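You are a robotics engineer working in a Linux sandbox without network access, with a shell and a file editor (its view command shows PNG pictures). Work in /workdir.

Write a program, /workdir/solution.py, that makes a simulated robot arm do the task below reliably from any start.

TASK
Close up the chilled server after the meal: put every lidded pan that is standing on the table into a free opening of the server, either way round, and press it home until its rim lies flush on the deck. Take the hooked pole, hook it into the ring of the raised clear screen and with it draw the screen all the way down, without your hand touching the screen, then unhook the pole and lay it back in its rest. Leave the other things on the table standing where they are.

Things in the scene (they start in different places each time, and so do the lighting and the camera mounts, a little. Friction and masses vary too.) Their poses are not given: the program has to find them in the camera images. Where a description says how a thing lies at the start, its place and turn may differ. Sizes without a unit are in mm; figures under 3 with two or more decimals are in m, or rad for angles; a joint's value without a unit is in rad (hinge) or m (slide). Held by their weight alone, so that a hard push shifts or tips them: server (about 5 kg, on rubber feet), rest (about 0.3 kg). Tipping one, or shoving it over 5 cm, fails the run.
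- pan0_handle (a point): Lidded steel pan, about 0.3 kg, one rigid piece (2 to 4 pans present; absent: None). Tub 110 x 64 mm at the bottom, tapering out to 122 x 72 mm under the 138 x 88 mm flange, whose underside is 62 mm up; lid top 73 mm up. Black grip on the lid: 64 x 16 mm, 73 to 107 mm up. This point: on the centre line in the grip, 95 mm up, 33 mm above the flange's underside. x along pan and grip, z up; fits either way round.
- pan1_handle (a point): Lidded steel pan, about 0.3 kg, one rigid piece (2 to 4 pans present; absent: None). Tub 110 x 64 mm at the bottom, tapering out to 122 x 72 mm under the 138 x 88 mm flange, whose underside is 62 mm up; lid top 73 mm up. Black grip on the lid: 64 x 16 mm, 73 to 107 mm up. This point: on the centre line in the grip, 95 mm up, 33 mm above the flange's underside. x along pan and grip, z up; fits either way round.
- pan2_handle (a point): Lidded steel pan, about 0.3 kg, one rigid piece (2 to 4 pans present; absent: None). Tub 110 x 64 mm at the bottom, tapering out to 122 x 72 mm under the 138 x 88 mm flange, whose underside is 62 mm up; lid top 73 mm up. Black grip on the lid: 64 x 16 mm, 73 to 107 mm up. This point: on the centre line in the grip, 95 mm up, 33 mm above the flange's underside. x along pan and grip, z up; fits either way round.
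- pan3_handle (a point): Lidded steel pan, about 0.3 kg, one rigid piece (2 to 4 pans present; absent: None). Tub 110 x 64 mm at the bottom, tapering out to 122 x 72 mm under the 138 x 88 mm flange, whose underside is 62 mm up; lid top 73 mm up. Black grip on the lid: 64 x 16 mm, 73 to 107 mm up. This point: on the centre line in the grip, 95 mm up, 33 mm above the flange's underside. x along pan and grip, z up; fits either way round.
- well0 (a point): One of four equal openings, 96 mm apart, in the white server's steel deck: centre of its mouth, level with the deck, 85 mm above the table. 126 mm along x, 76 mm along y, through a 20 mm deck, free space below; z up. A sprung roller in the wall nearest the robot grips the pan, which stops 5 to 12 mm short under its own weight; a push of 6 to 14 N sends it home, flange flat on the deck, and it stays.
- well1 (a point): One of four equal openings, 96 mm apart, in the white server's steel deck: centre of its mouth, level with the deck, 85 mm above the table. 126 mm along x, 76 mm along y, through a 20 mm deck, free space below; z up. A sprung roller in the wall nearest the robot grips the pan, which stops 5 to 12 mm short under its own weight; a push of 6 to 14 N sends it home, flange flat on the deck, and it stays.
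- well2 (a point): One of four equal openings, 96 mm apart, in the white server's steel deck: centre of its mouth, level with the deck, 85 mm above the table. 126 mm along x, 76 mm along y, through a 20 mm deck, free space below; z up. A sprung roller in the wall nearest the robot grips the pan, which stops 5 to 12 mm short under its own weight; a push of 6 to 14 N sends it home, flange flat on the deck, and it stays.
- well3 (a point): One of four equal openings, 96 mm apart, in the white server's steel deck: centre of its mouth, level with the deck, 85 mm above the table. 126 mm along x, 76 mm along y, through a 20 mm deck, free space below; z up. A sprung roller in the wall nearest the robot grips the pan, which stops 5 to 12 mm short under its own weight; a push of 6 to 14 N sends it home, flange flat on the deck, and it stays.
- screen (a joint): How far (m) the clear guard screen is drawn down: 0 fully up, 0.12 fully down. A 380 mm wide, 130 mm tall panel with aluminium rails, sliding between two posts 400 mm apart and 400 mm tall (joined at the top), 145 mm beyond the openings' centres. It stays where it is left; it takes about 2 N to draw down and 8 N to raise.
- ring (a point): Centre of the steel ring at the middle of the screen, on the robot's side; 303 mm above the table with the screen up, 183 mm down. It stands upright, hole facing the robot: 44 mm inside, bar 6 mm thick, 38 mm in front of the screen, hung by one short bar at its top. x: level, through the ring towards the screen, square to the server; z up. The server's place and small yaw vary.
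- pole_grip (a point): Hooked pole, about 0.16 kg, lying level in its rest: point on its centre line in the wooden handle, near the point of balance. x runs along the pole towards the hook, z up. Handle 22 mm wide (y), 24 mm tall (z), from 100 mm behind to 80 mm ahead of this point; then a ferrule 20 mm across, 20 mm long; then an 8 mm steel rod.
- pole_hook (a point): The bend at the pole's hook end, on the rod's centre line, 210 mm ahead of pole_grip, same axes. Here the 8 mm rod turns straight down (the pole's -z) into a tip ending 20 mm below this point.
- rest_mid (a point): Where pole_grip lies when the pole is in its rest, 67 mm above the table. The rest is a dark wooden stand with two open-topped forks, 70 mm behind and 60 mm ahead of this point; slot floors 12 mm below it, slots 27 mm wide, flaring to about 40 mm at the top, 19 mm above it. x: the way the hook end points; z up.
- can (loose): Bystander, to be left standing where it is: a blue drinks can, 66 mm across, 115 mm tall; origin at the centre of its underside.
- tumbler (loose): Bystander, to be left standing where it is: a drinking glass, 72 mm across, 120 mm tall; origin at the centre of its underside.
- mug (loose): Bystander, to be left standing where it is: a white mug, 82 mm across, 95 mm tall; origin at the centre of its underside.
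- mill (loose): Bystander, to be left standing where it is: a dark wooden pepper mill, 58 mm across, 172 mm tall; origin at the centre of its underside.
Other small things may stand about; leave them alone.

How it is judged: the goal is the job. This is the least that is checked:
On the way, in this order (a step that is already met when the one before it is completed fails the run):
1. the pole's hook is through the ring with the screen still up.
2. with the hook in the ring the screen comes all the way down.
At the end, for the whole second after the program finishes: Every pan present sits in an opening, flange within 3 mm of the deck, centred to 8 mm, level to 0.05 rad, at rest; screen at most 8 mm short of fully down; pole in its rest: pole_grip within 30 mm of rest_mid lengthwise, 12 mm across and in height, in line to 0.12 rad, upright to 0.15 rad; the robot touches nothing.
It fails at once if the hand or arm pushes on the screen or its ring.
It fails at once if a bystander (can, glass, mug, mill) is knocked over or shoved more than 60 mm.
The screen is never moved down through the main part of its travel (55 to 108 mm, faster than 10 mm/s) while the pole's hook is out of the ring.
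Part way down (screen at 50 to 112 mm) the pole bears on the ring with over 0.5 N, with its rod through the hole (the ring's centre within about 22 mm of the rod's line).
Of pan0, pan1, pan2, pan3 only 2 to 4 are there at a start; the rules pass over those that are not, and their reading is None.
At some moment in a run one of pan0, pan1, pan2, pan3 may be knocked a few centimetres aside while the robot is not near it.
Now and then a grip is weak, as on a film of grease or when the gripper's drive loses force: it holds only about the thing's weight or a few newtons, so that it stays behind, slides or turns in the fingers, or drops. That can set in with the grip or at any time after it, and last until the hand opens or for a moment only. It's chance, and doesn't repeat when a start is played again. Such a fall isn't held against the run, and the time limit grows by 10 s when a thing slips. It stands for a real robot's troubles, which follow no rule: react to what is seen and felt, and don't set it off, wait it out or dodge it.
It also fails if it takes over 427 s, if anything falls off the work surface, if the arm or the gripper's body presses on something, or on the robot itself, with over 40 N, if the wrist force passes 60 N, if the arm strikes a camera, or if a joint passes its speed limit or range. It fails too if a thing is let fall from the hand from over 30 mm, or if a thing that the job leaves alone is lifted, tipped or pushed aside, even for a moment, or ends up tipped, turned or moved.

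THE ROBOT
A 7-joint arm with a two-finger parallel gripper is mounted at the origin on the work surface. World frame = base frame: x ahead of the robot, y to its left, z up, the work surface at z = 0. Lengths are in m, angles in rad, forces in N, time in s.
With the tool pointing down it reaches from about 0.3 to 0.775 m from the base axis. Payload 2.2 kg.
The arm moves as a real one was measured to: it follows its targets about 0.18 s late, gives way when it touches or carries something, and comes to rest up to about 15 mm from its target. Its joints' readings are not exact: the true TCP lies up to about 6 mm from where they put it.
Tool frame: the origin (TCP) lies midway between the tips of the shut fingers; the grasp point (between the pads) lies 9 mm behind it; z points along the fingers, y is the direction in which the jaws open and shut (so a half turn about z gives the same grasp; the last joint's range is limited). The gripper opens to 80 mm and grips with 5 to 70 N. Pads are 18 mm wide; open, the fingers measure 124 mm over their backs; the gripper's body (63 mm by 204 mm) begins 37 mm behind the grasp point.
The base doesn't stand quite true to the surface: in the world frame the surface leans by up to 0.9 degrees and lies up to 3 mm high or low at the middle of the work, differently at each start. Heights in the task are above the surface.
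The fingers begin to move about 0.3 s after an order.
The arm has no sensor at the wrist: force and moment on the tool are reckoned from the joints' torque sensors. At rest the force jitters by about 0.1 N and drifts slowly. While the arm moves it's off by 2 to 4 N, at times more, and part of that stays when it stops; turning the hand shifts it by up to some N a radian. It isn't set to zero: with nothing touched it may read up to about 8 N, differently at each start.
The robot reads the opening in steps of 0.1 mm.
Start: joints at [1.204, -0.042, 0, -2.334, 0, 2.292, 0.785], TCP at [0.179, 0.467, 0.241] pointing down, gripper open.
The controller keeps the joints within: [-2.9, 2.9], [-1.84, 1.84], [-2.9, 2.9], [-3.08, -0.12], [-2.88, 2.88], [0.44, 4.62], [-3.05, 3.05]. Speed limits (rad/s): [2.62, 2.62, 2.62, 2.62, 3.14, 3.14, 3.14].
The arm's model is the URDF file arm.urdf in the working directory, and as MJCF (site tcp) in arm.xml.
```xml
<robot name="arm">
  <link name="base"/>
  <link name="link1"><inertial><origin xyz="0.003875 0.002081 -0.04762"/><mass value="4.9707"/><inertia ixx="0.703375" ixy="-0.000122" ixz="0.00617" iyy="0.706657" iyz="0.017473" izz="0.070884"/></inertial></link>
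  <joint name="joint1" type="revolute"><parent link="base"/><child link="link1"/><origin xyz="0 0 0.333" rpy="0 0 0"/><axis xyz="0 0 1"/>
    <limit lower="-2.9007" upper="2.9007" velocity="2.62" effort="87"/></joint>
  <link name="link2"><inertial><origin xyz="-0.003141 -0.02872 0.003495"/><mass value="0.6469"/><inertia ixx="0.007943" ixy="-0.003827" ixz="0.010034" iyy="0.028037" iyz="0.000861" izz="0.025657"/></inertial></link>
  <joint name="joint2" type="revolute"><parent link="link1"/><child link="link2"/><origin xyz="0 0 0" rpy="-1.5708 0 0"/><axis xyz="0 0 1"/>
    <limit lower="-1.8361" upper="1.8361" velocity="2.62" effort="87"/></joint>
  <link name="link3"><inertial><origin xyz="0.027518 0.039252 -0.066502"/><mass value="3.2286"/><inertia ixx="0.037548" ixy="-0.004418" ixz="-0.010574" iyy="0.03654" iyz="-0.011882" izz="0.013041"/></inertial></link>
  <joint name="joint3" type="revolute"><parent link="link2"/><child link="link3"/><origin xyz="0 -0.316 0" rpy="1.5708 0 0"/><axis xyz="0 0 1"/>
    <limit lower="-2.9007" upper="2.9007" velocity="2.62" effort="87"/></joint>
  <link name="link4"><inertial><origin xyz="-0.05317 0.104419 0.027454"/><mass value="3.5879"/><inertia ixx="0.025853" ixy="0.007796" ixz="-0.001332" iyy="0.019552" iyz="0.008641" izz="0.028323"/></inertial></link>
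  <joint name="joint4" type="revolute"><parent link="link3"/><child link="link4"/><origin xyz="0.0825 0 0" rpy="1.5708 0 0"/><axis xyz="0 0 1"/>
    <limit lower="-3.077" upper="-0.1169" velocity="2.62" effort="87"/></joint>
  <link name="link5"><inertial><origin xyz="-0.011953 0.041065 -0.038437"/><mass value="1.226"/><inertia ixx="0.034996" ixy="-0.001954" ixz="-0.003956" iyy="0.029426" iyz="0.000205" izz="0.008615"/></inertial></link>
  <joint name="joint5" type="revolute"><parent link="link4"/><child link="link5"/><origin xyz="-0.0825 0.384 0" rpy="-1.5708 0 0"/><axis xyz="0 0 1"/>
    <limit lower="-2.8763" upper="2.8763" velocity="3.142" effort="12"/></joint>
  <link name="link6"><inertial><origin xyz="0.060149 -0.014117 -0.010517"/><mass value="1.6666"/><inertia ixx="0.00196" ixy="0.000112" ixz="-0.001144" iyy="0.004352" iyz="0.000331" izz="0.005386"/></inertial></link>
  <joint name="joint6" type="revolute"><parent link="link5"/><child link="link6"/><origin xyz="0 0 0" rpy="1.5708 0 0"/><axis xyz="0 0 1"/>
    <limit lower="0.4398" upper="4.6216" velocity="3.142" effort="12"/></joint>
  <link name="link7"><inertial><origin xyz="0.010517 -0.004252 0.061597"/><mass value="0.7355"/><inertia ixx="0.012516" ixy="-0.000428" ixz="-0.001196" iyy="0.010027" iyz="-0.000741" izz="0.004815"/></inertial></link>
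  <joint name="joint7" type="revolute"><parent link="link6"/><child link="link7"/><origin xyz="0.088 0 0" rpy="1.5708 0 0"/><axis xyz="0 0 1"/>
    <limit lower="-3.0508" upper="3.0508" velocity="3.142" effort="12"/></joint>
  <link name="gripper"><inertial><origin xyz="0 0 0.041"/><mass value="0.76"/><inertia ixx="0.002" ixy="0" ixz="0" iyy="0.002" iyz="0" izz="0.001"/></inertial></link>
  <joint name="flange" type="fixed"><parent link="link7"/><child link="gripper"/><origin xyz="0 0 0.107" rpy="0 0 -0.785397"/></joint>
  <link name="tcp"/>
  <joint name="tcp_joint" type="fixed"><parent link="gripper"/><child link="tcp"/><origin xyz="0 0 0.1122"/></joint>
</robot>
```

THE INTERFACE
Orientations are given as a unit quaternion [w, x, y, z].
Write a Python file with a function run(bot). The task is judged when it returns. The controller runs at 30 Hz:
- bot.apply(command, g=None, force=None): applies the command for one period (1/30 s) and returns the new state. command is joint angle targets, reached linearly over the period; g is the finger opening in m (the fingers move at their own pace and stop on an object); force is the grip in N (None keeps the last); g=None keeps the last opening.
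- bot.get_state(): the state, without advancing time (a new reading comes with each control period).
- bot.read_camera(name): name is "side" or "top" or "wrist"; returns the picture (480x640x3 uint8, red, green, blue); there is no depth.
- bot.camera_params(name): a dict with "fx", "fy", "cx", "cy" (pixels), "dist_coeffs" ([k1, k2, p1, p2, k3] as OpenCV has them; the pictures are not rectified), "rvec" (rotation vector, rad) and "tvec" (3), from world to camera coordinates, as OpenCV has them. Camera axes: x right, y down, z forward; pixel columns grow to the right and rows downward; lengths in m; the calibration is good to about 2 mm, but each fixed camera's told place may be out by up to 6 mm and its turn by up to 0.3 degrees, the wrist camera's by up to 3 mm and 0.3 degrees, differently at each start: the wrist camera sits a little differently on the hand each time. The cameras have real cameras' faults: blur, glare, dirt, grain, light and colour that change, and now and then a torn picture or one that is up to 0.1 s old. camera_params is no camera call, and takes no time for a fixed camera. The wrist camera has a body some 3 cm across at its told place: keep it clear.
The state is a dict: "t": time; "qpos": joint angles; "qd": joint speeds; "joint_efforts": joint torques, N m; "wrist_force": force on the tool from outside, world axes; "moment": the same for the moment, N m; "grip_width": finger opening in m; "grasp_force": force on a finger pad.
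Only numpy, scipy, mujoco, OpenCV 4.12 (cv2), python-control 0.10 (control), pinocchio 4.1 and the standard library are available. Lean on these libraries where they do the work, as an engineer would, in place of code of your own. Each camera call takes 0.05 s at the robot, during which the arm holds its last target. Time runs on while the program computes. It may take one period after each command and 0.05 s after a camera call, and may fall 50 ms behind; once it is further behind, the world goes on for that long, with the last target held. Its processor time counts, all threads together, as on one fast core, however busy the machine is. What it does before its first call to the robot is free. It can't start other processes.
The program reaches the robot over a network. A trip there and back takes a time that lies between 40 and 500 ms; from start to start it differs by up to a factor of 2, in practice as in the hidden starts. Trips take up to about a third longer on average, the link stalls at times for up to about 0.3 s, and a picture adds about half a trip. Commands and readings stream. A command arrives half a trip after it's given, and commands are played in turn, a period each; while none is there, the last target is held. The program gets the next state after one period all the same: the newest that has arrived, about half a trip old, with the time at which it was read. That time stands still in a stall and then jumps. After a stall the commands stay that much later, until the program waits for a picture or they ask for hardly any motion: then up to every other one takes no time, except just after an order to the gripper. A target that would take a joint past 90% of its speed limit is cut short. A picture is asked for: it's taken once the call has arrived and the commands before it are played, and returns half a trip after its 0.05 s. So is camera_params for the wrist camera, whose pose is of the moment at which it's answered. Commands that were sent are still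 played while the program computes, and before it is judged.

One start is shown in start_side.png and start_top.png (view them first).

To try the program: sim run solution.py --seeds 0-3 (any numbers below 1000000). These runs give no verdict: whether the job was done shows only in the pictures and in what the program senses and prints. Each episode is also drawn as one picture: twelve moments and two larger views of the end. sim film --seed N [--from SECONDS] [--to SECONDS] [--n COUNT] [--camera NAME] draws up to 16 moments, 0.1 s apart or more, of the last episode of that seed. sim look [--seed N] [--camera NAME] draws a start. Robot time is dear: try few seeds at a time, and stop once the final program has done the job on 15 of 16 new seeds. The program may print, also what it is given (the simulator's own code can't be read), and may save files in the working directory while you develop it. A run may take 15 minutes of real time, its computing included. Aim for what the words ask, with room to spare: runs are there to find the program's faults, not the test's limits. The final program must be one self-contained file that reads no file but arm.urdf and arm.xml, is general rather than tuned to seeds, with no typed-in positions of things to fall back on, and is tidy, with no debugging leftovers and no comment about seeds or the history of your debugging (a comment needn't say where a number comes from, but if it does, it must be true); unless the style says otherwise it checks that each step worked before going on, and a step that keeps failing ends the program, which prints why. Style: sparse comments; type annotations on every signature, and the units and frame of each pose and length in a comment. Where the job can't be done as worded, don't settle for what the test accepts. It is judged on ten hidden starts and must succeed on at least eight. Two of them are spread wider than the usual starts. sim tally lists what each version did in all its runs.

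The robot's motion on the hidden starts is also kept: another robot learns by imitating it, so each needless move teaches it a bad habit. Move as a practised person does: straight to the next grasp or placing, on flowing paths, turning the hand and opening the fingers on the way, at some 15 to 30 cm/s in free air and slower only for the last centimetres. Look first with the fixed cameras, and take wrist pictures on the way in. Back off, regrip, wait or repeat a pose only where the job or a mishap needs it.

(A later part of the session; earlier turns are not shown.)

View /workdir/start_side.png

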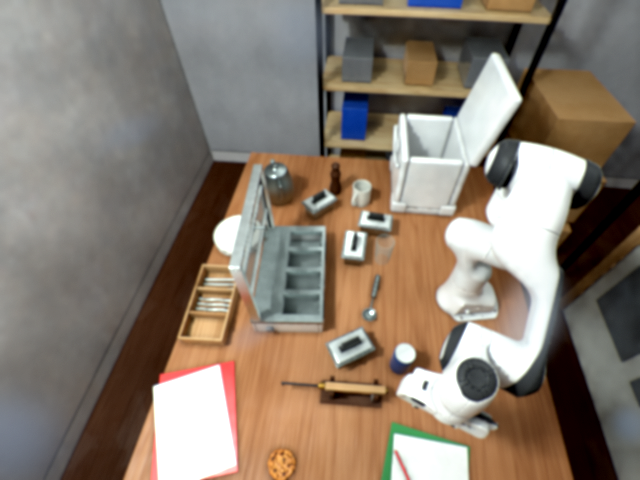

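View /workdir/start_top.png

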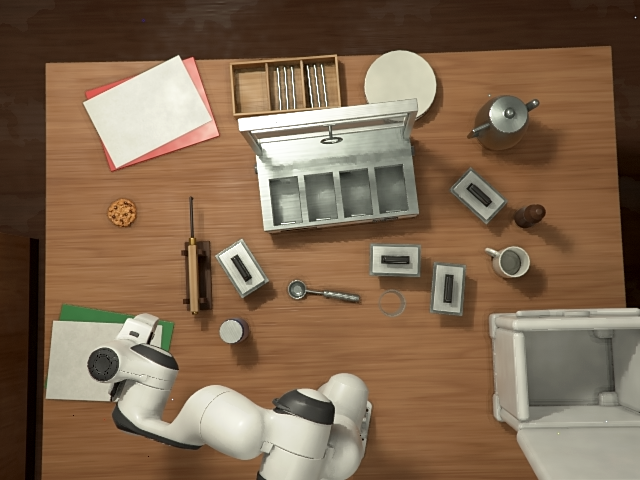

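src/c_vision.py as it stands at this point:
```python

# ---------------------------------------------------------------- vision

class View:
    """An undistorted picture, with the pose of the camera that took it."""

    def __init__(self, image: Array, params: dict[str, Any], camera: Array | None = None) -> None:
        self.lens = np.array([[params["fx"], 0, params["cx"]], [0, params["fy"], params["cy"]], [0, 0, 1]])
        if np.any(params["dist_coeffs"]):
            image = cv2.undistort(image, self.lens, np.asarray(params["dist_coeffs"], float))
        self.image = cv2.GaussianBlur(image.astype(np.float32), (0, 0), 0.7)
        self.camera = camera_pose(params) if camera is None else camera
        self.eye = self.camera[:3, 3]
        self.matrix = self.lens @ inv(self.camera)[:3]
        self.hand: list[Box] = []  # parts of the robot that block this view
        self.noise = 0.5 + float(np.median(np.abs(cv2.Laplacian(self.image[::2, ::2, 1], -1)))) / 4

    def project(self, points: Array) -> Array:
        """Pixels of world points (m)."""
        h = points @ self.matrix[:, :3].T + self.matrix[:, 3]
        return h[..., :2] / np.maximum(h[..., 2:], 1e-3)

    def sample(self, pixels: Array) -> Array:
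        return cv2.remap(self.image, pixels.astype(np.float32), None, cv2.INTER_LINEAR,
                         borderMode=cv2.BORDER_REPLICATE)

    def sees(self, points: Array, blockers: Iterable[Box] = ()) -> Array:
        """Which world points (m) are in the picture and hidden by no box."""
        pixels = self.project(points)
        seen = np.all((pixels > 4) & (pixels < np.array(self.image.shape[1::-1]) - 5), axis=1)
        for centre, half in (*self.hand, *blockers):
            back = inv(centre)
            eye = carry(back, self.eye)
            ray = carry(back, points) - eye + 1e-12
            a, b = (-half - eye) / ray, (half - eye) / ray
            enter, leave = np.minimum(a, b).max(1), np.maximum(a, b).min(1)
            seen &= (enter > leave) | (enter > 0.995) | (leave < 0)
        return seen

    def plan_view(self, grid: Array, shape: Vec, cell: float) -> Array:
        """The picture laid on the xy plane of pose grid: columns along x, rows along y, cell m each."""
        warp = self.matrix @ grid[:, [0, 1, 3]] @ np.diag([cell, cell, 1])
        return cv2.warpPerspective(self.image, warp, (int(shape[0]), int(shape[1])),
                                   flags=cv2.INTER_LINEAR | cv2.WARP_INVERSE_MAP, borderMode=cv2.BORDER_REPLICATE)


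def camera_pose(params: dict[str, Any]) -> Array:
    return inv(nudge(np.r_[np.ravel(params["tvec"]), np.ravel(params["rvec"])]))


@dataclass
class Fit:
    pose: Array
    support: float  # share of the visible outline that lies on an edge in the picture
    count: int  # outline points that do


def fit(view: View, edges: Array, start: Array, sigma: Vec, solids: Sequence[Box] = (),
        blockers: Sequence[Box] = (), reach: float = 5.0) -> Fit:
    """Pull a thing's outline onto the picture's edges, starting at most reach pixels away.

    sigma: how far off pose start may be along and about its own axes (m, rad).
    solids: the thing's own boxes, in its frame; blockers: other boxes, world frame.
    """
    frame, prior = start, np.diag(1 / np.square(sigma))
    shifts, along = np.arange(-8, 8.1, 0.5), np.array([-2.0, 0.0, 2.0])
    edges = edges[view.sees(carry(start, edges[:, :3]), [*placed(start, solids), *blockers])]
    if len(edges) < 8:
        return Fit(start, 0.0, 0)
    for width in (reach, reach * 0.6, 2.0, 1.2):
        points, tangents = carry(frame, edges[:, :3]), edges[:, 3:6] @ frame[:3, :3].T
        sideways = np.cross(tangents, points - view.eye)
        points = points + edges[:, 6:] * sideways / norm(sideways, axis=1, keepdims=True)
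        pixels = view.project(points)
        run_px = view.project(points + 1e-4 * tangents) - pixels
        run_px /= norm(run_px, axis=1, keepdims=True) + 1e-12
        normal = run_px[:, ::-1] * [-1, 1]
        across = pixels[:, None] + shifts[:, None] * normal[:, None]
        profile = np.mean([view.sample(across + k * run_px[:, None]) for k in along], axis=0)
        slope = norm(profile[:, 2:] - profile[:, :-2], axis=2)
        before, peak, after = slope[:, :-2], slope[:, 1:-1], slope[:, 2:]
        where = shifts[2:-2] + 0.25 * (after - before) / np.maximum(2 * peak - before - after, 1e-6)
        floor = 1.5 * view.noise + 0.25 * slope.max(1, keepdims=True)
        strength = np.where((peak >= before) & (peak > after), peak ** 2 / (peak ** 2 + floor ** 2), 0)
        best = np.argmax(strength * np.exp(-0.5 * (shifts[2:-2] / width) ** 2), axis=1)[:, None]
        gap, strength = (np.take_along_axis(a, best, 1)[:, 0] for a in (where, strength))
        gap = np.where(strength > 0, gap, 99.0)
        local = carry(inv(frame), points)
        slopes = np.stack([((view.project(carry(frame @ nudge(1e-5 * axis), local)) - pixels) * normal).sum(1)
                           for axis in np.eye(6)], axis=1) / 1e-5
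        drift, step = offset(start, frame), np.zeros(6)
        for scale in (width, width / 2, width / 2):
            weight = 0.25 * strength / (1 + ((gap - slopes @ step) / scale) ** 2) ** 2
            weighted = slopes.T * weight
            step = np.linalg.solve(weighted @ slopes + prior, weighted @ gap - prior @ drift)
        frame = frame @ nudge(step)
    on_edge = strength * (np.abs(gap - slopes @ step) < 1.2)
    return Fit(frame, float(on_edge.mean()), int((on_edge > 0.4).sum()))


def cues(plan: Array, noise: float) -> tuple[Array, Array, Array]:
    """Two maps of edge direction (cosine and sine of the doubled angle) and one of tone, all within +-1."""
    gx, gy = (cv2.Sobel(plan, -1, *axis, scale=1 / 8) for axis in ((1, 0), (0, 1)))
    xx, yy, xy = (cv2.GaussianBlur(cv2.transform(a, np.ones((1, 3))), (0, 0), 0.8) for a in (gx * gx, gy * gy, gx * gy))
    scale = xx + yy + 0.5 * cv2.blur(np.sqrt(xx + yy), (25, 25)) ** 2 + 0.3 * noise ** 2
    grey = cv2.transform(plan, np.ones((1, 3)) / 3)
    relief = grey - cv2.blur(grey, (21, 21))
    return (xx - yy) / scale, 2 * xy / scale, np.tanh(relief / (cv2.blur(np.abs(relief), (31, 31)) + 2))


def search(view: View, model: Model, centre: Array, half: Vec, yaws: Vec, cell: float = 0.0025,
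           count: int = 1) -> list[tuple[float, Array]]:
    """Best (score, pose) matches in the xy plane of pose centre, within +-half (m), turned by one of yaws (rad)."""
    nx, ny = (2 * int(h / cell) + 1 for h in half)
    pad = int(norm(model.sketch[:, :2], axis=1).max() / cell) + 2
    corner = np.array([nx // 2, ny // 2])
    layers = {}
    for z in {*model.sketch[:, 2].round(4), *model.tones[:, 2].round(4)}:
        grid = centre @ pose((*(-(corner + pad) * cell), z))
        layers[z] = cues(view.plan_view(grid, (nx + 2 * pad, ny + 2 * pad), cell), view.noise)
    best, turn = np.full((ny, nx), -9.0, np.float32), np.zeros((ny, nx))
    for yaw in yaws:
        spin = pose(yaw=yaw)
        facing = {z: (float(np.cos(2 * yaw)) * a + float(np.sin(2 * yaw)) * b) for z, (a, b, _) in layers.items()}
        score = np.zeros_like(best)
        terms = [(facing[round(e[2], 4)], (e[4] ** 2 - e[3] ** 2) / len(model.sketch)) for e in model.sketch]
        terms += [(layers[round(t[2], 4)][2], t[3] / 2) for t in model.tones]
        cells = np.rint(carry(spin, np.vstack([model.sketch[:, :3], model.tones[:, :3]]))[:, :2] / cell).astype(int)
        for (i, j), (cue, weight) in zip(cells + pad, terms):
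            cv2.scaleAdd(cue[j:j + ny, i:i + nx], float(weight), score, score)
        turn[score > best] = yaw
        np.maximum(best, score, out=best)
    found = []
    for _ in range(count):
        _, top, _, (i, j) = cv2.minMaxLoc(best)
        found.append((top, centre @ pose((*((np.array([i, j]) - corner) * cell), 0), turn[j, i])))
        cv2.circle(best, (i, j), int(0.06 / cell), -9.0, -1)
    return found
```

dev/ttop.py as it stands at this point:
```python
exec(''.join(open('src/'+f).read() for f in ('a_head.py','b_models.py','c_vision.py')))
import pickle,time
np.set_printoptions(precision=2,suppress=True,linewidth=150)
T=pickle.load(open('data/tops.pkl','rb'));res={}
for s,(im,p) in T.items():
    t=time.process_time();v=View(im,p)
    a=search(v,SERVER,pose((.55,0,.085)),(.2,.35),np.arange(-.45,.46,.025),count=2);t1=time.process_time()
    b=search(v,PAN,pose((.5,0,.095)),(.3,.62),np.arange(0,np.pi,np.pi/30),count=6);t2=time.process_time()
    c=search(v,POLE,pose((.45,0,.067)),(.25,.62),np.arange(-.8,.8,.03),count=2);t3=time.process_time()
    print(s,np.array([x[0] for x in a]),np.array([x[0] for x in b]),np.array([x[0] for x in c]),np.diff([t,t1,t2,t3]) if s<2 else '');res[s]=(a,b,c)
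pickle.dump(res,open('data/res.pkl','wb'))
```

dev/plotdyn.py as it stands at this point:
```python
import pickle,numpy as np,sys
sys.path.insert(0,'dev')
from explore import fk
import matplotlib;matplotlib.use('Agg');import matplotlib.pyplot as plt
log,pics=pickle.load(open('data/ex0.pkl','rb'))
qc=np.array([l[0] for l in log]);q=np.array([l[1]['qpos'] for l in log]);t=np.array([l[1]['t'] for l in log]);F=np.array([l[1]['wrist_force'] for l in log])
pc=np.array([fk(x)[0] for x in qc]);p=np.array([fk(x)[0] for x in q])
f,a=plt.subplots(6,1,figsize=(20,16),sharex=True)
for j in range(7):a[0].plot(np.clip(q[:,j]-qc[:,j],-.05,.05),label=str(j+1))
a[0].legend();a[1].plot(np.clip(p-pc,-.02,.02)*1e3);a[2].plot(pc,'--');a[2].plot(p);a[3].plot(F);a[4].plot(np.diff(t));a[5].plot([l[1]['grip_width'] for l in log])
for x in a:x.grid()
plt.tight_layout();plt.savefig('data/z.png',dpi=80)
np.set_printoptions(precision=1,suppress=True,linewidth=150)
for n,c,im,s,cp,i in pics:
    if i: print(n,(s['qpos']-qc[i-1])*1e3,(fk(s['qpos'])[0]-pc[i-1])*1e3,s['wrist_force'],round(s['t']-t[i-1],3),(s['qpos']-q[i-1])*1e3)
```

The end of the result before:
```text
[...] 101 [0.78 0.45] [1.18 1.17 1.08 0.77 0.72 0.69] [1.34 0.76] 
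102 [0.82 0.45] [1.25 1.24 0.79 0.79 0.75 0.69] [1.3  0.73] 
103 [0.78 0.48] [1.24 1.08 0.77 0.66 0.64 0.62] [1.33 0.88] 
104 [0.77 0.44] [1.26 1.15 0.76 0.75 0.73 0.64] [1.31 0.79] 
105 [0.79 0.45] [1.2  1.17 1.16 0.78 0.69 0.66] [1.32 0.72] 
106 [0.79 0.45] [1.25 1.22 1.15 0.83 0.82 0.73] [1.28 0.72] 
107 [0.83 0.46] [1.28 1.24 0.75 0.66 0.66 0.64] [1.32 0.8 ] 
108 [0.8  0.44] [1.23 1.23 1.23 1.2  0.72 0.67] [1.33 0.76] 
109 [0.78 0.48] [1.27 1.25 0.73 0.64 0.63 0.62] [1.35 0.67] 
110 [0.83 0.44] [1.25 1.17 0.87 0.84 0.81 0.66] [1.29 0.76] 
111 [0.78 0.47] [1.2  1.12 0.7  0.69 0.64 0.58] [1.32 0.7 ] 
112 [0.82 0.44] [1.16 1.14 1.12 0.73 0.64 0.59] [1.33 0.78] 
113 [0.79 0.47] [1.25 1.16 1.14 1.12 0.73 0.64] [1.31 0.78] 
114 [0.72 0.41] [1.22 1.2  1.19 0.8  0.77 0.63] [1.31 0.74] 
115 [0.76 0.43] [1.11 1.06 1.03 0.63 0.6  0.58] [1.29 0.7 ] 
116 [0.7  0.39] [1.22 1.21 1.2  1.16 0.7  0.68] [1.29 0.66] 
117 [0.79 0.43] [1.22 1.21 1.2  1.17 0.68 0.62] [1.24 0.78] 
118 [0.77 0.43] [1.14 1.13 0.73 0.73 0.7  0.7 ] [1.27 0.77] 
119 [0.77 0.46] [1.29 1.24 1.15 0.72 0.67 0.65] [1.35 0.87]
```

```bash
cd /workdir; python - <<'E'
s=open('src/c_vision.py').read()
old=s[s.index("        facing = {z"):s.index("        turn[score > best]")]
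new='''        c, s = float(np.cos(2 * yaw)), float(np.sin(2 * yaw))
        maps = {z: (cv2.addWeighted(a, c, b, s, 0), cv2.addWeighted(a, -s, b, c, 0), tone)
                for z, (a, b, tone) in layers.items()}
        score = np.zeros_like(best)
        for (i, j), z, kind, weight in zip(np.rint(spots @ spin[:2, :2].T / cell).astype(int) + pad, *terms):
            cv2.scaleAdd(maps[z][kind][j:j + ny, i:i + nx], weight, score, score)
'''
s=s.replace(old,new)
s=s.replace('''    layers = {}
    for z in {*model.sketch[:, 2].round(4), *model.tones[:, 2].round(4)}:
''','''    marks = [((x, y), round(z, 4), kind, weight / len(model.sketch)) for x, y, z, u, v in model.sketch[:, :5]
             for kind, weight in enumerate((v * v - u * u, -2 * u * v)) if abs(weight) > 0.1]
    marks += [((x, y), round(z, 4), 2, weight / 2) for x, y, z, weight in model.tones]
    spots, *terms = zip(*marks)
    layers = {}
    for z in set(terms[0]):
''').replace("np.rint(spots @","np.rint(np.array(spots) @")
open('src/c_vision.py','w').write(s)
s=open('src/b_models.py').read()
s=s.replace('''def dots(''','''def circle(radius: float, z: float, n: int = 24) -> Array:
    """Outline of a level circle, m."""
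    a = np.arange(n) * 2 * np.pi / n
    return np.c_[radius * np.cos(a), radius * np.sin(a), np.full(n, z), -np.sin(a), np.cos(a), np.zeros((n, 2))]


def dots(''')
open('src/b_models.py','w').write(s)
E
cat > dev/tmask.py <<'E'
exec(''.join(open('src/'+f).read() for f in ('a_head.py','b_models.py','c_vision.py')))
import pickle
T=pickle.load(open('data/tops.pkl','rb'));res=pickle.load(open('data/res.pkl','rb'));out=[]
for s in (0,1,5,6,8,9,11,13,18,23,26,31):
    v=View(*T[s]);P=v.plan_view(pose((.9,.62,.1),-np.pi/2,0,np.pi),(264,160),.005)
    P=cv2.GaussianBlur(P,(0,0),.7);r=np.log((P[...,0]+8)/(P[...,2]+8));g=np.log(P.mean(2)+8)
    rt=np.median(r);rs=np.percentile(r,8);r=(r-rs)/(rt-rs)
    d=cv2.morphologyEx(g,cv2.MORPH_BLACKHAT,cv2.getStructuringElement(2,(19,19)))
    out.append(np.hstack([P[...,::-1],np.repeat((r*170).clip(0,255)[...,None],3,2),np.repeat((d*200).clip(0,255)[...,None],3,2)]))
cv2.imwrite('data/z.png',cv2.resize(np.vstack([np.hstack(out[i:i+2]) for i in range(0,12,2)]),None,fx=1.25,fy=1.25))
ims=[cv2.resize(cv2.imread(f'data/top_{i}.png')[160:260,470:570],None,fx=2,fy=2,interpolation=2) for i in range(40)]
cv2.imwrite('data/z2.png',np.vstack([np.hstack(ims[k*8:k*8+8]) for k in range(5)]))
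E
python dev/tmask.py
```

View /workdir/data/z.png

View /workdir/data/z2.png

```text
[ WARN:0@0.484] global loadsave.cpp:1063 imwrite_ Unsupported depth image for selected encoder is fallbacked to CV_8U.
```

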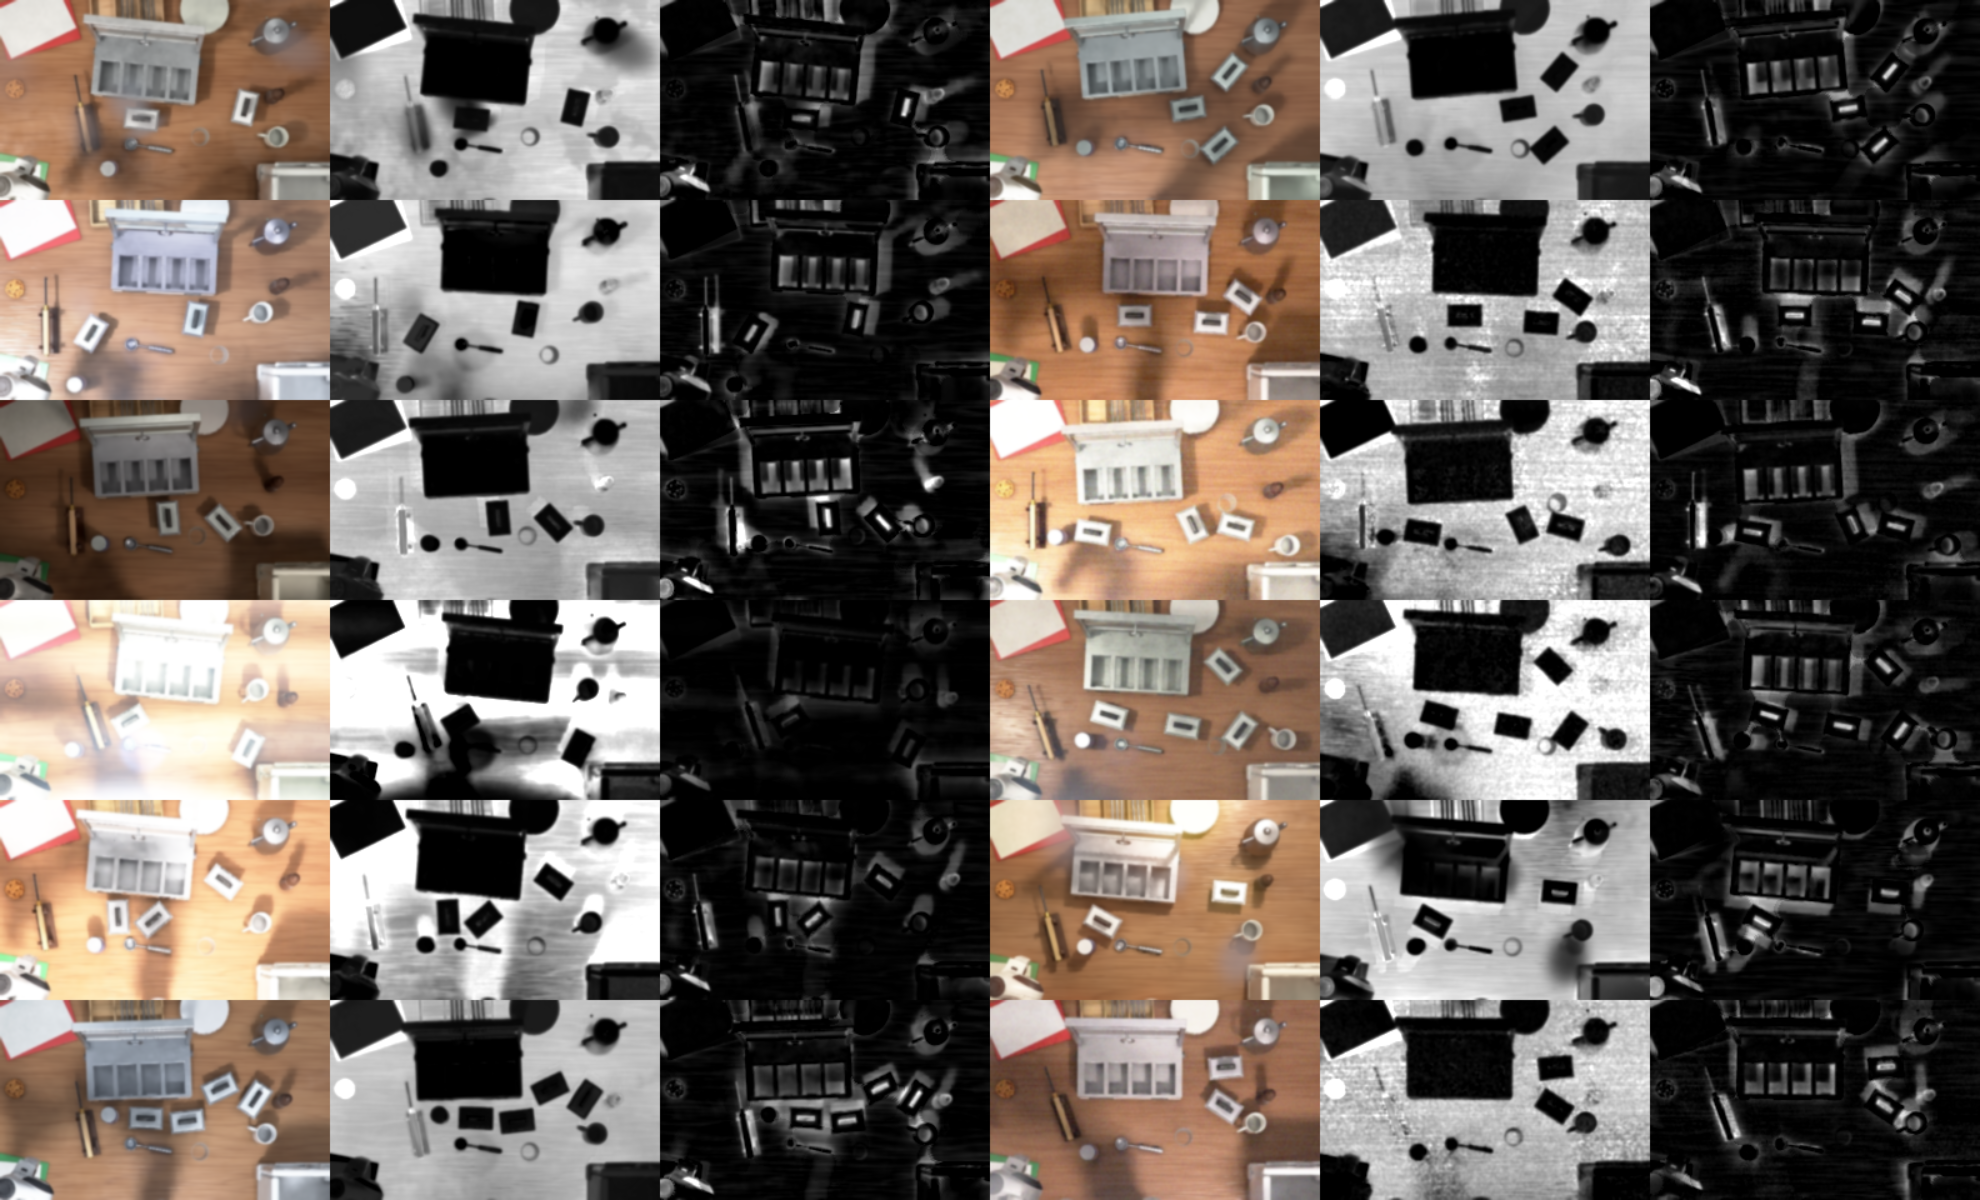

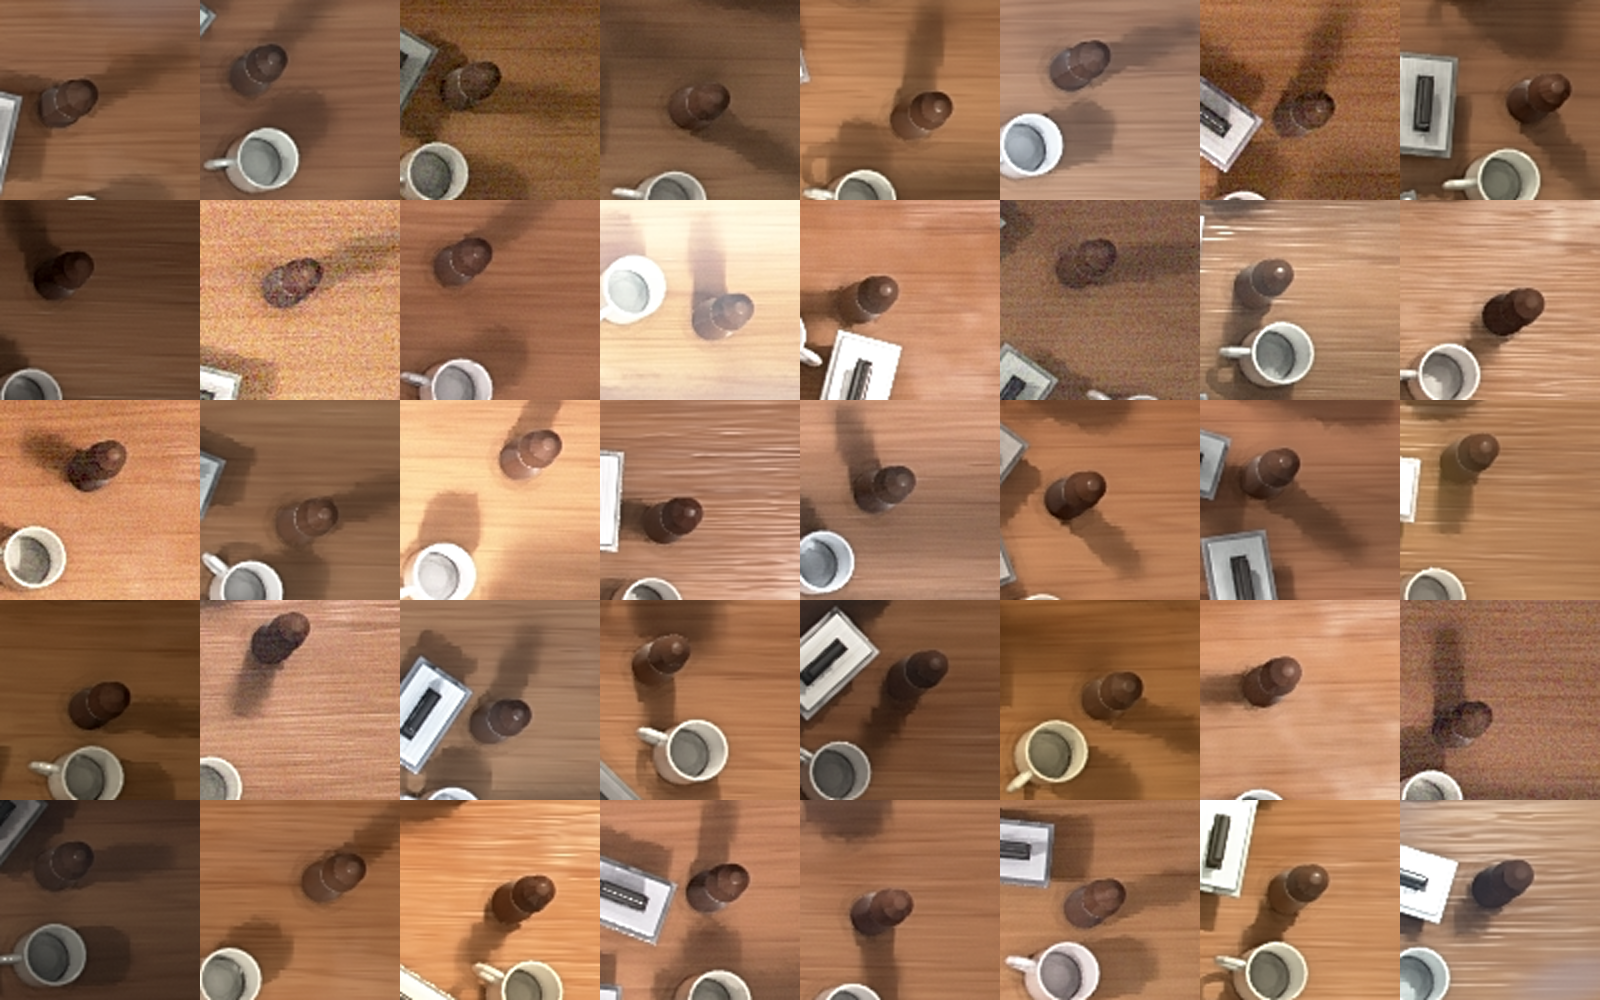

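```bash
cd /workdir; cat >> src/b_models.py <<'E'

# Bystanders that reach up to the gripper's body; frames at the centre of the underside.
MILL = Model(
    np.empty((0, 7)), [], np.vstack([circle(0.029, 0.010), circle(0.026, 0.095), circle(0.021, 0.145)]),
    np.vstack([dots((-0.012, 0.012), (-0.012, 0.012), z, -0.17) for z in (0.010, 0.095, 0.145)]
              + [np.c_[circle(0.045, 0.095, 12)[:, :3], np.full(12, 0.5 / 12)]]))
CAN = Model(np.empty((0, 7)), [], np.vstack([circle(0.030, 0.115), circle(0.033, 0.105)]),
            dots((-0.015, 0, 0.015), (-0.015, 0, 0.015), 0.115, 0.3))
E
cat > dev/tobs.py <<'E'
exec(''.join(open('src/'+f).read() for f in ('a_head.py','b_models.py','c_vision.py')))
import pickle,time
np.set_printoptions(precision=2,suppress=True,linewidth=150)
T=pickle.load(open('data/tops.pkl','rb'));res=pickle.load(open('data/res.pkl','rb'));o={}
for s,(im,p) in T.items():
    v=View(im,p)
    a=search(v,MILL,pose((.45,0,0)),(.3,.62),[0],count=3);b=search(v,CAN,pose((.45,0,0)),(.3,.62),[0],count=4)
    if s<60:print(s,*['%.2f%s'%(x,P[:2,3]) for x,P in a],'|',*['%.2f%s'%(x,P[:2,3]) for x,P in b])
    o[s]=(a,b)
pickle.dump(o,open('data/obs.pkl','wb'))
E
python dev/tobs.py
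```

```text
Traceback (most recent call last):
  File "/workdir/dev/tobs.py", line 7, in <module>
    a=search(v,MILL,pose((.45,0,0)),(.3,.62),[0],count=3);b=search(v,CAN,pose((.45,0,0)),(.3,.62),[0],count=4)
  File "<string>", line 296, in search
cv2.error: OpenCV(4.12.0) /io/opencv/modules/core/src/matmul.dispatch.cpp:657: error: (-215:Assertion failed) src1.size == src2.size in function 'scaleAdd'
```

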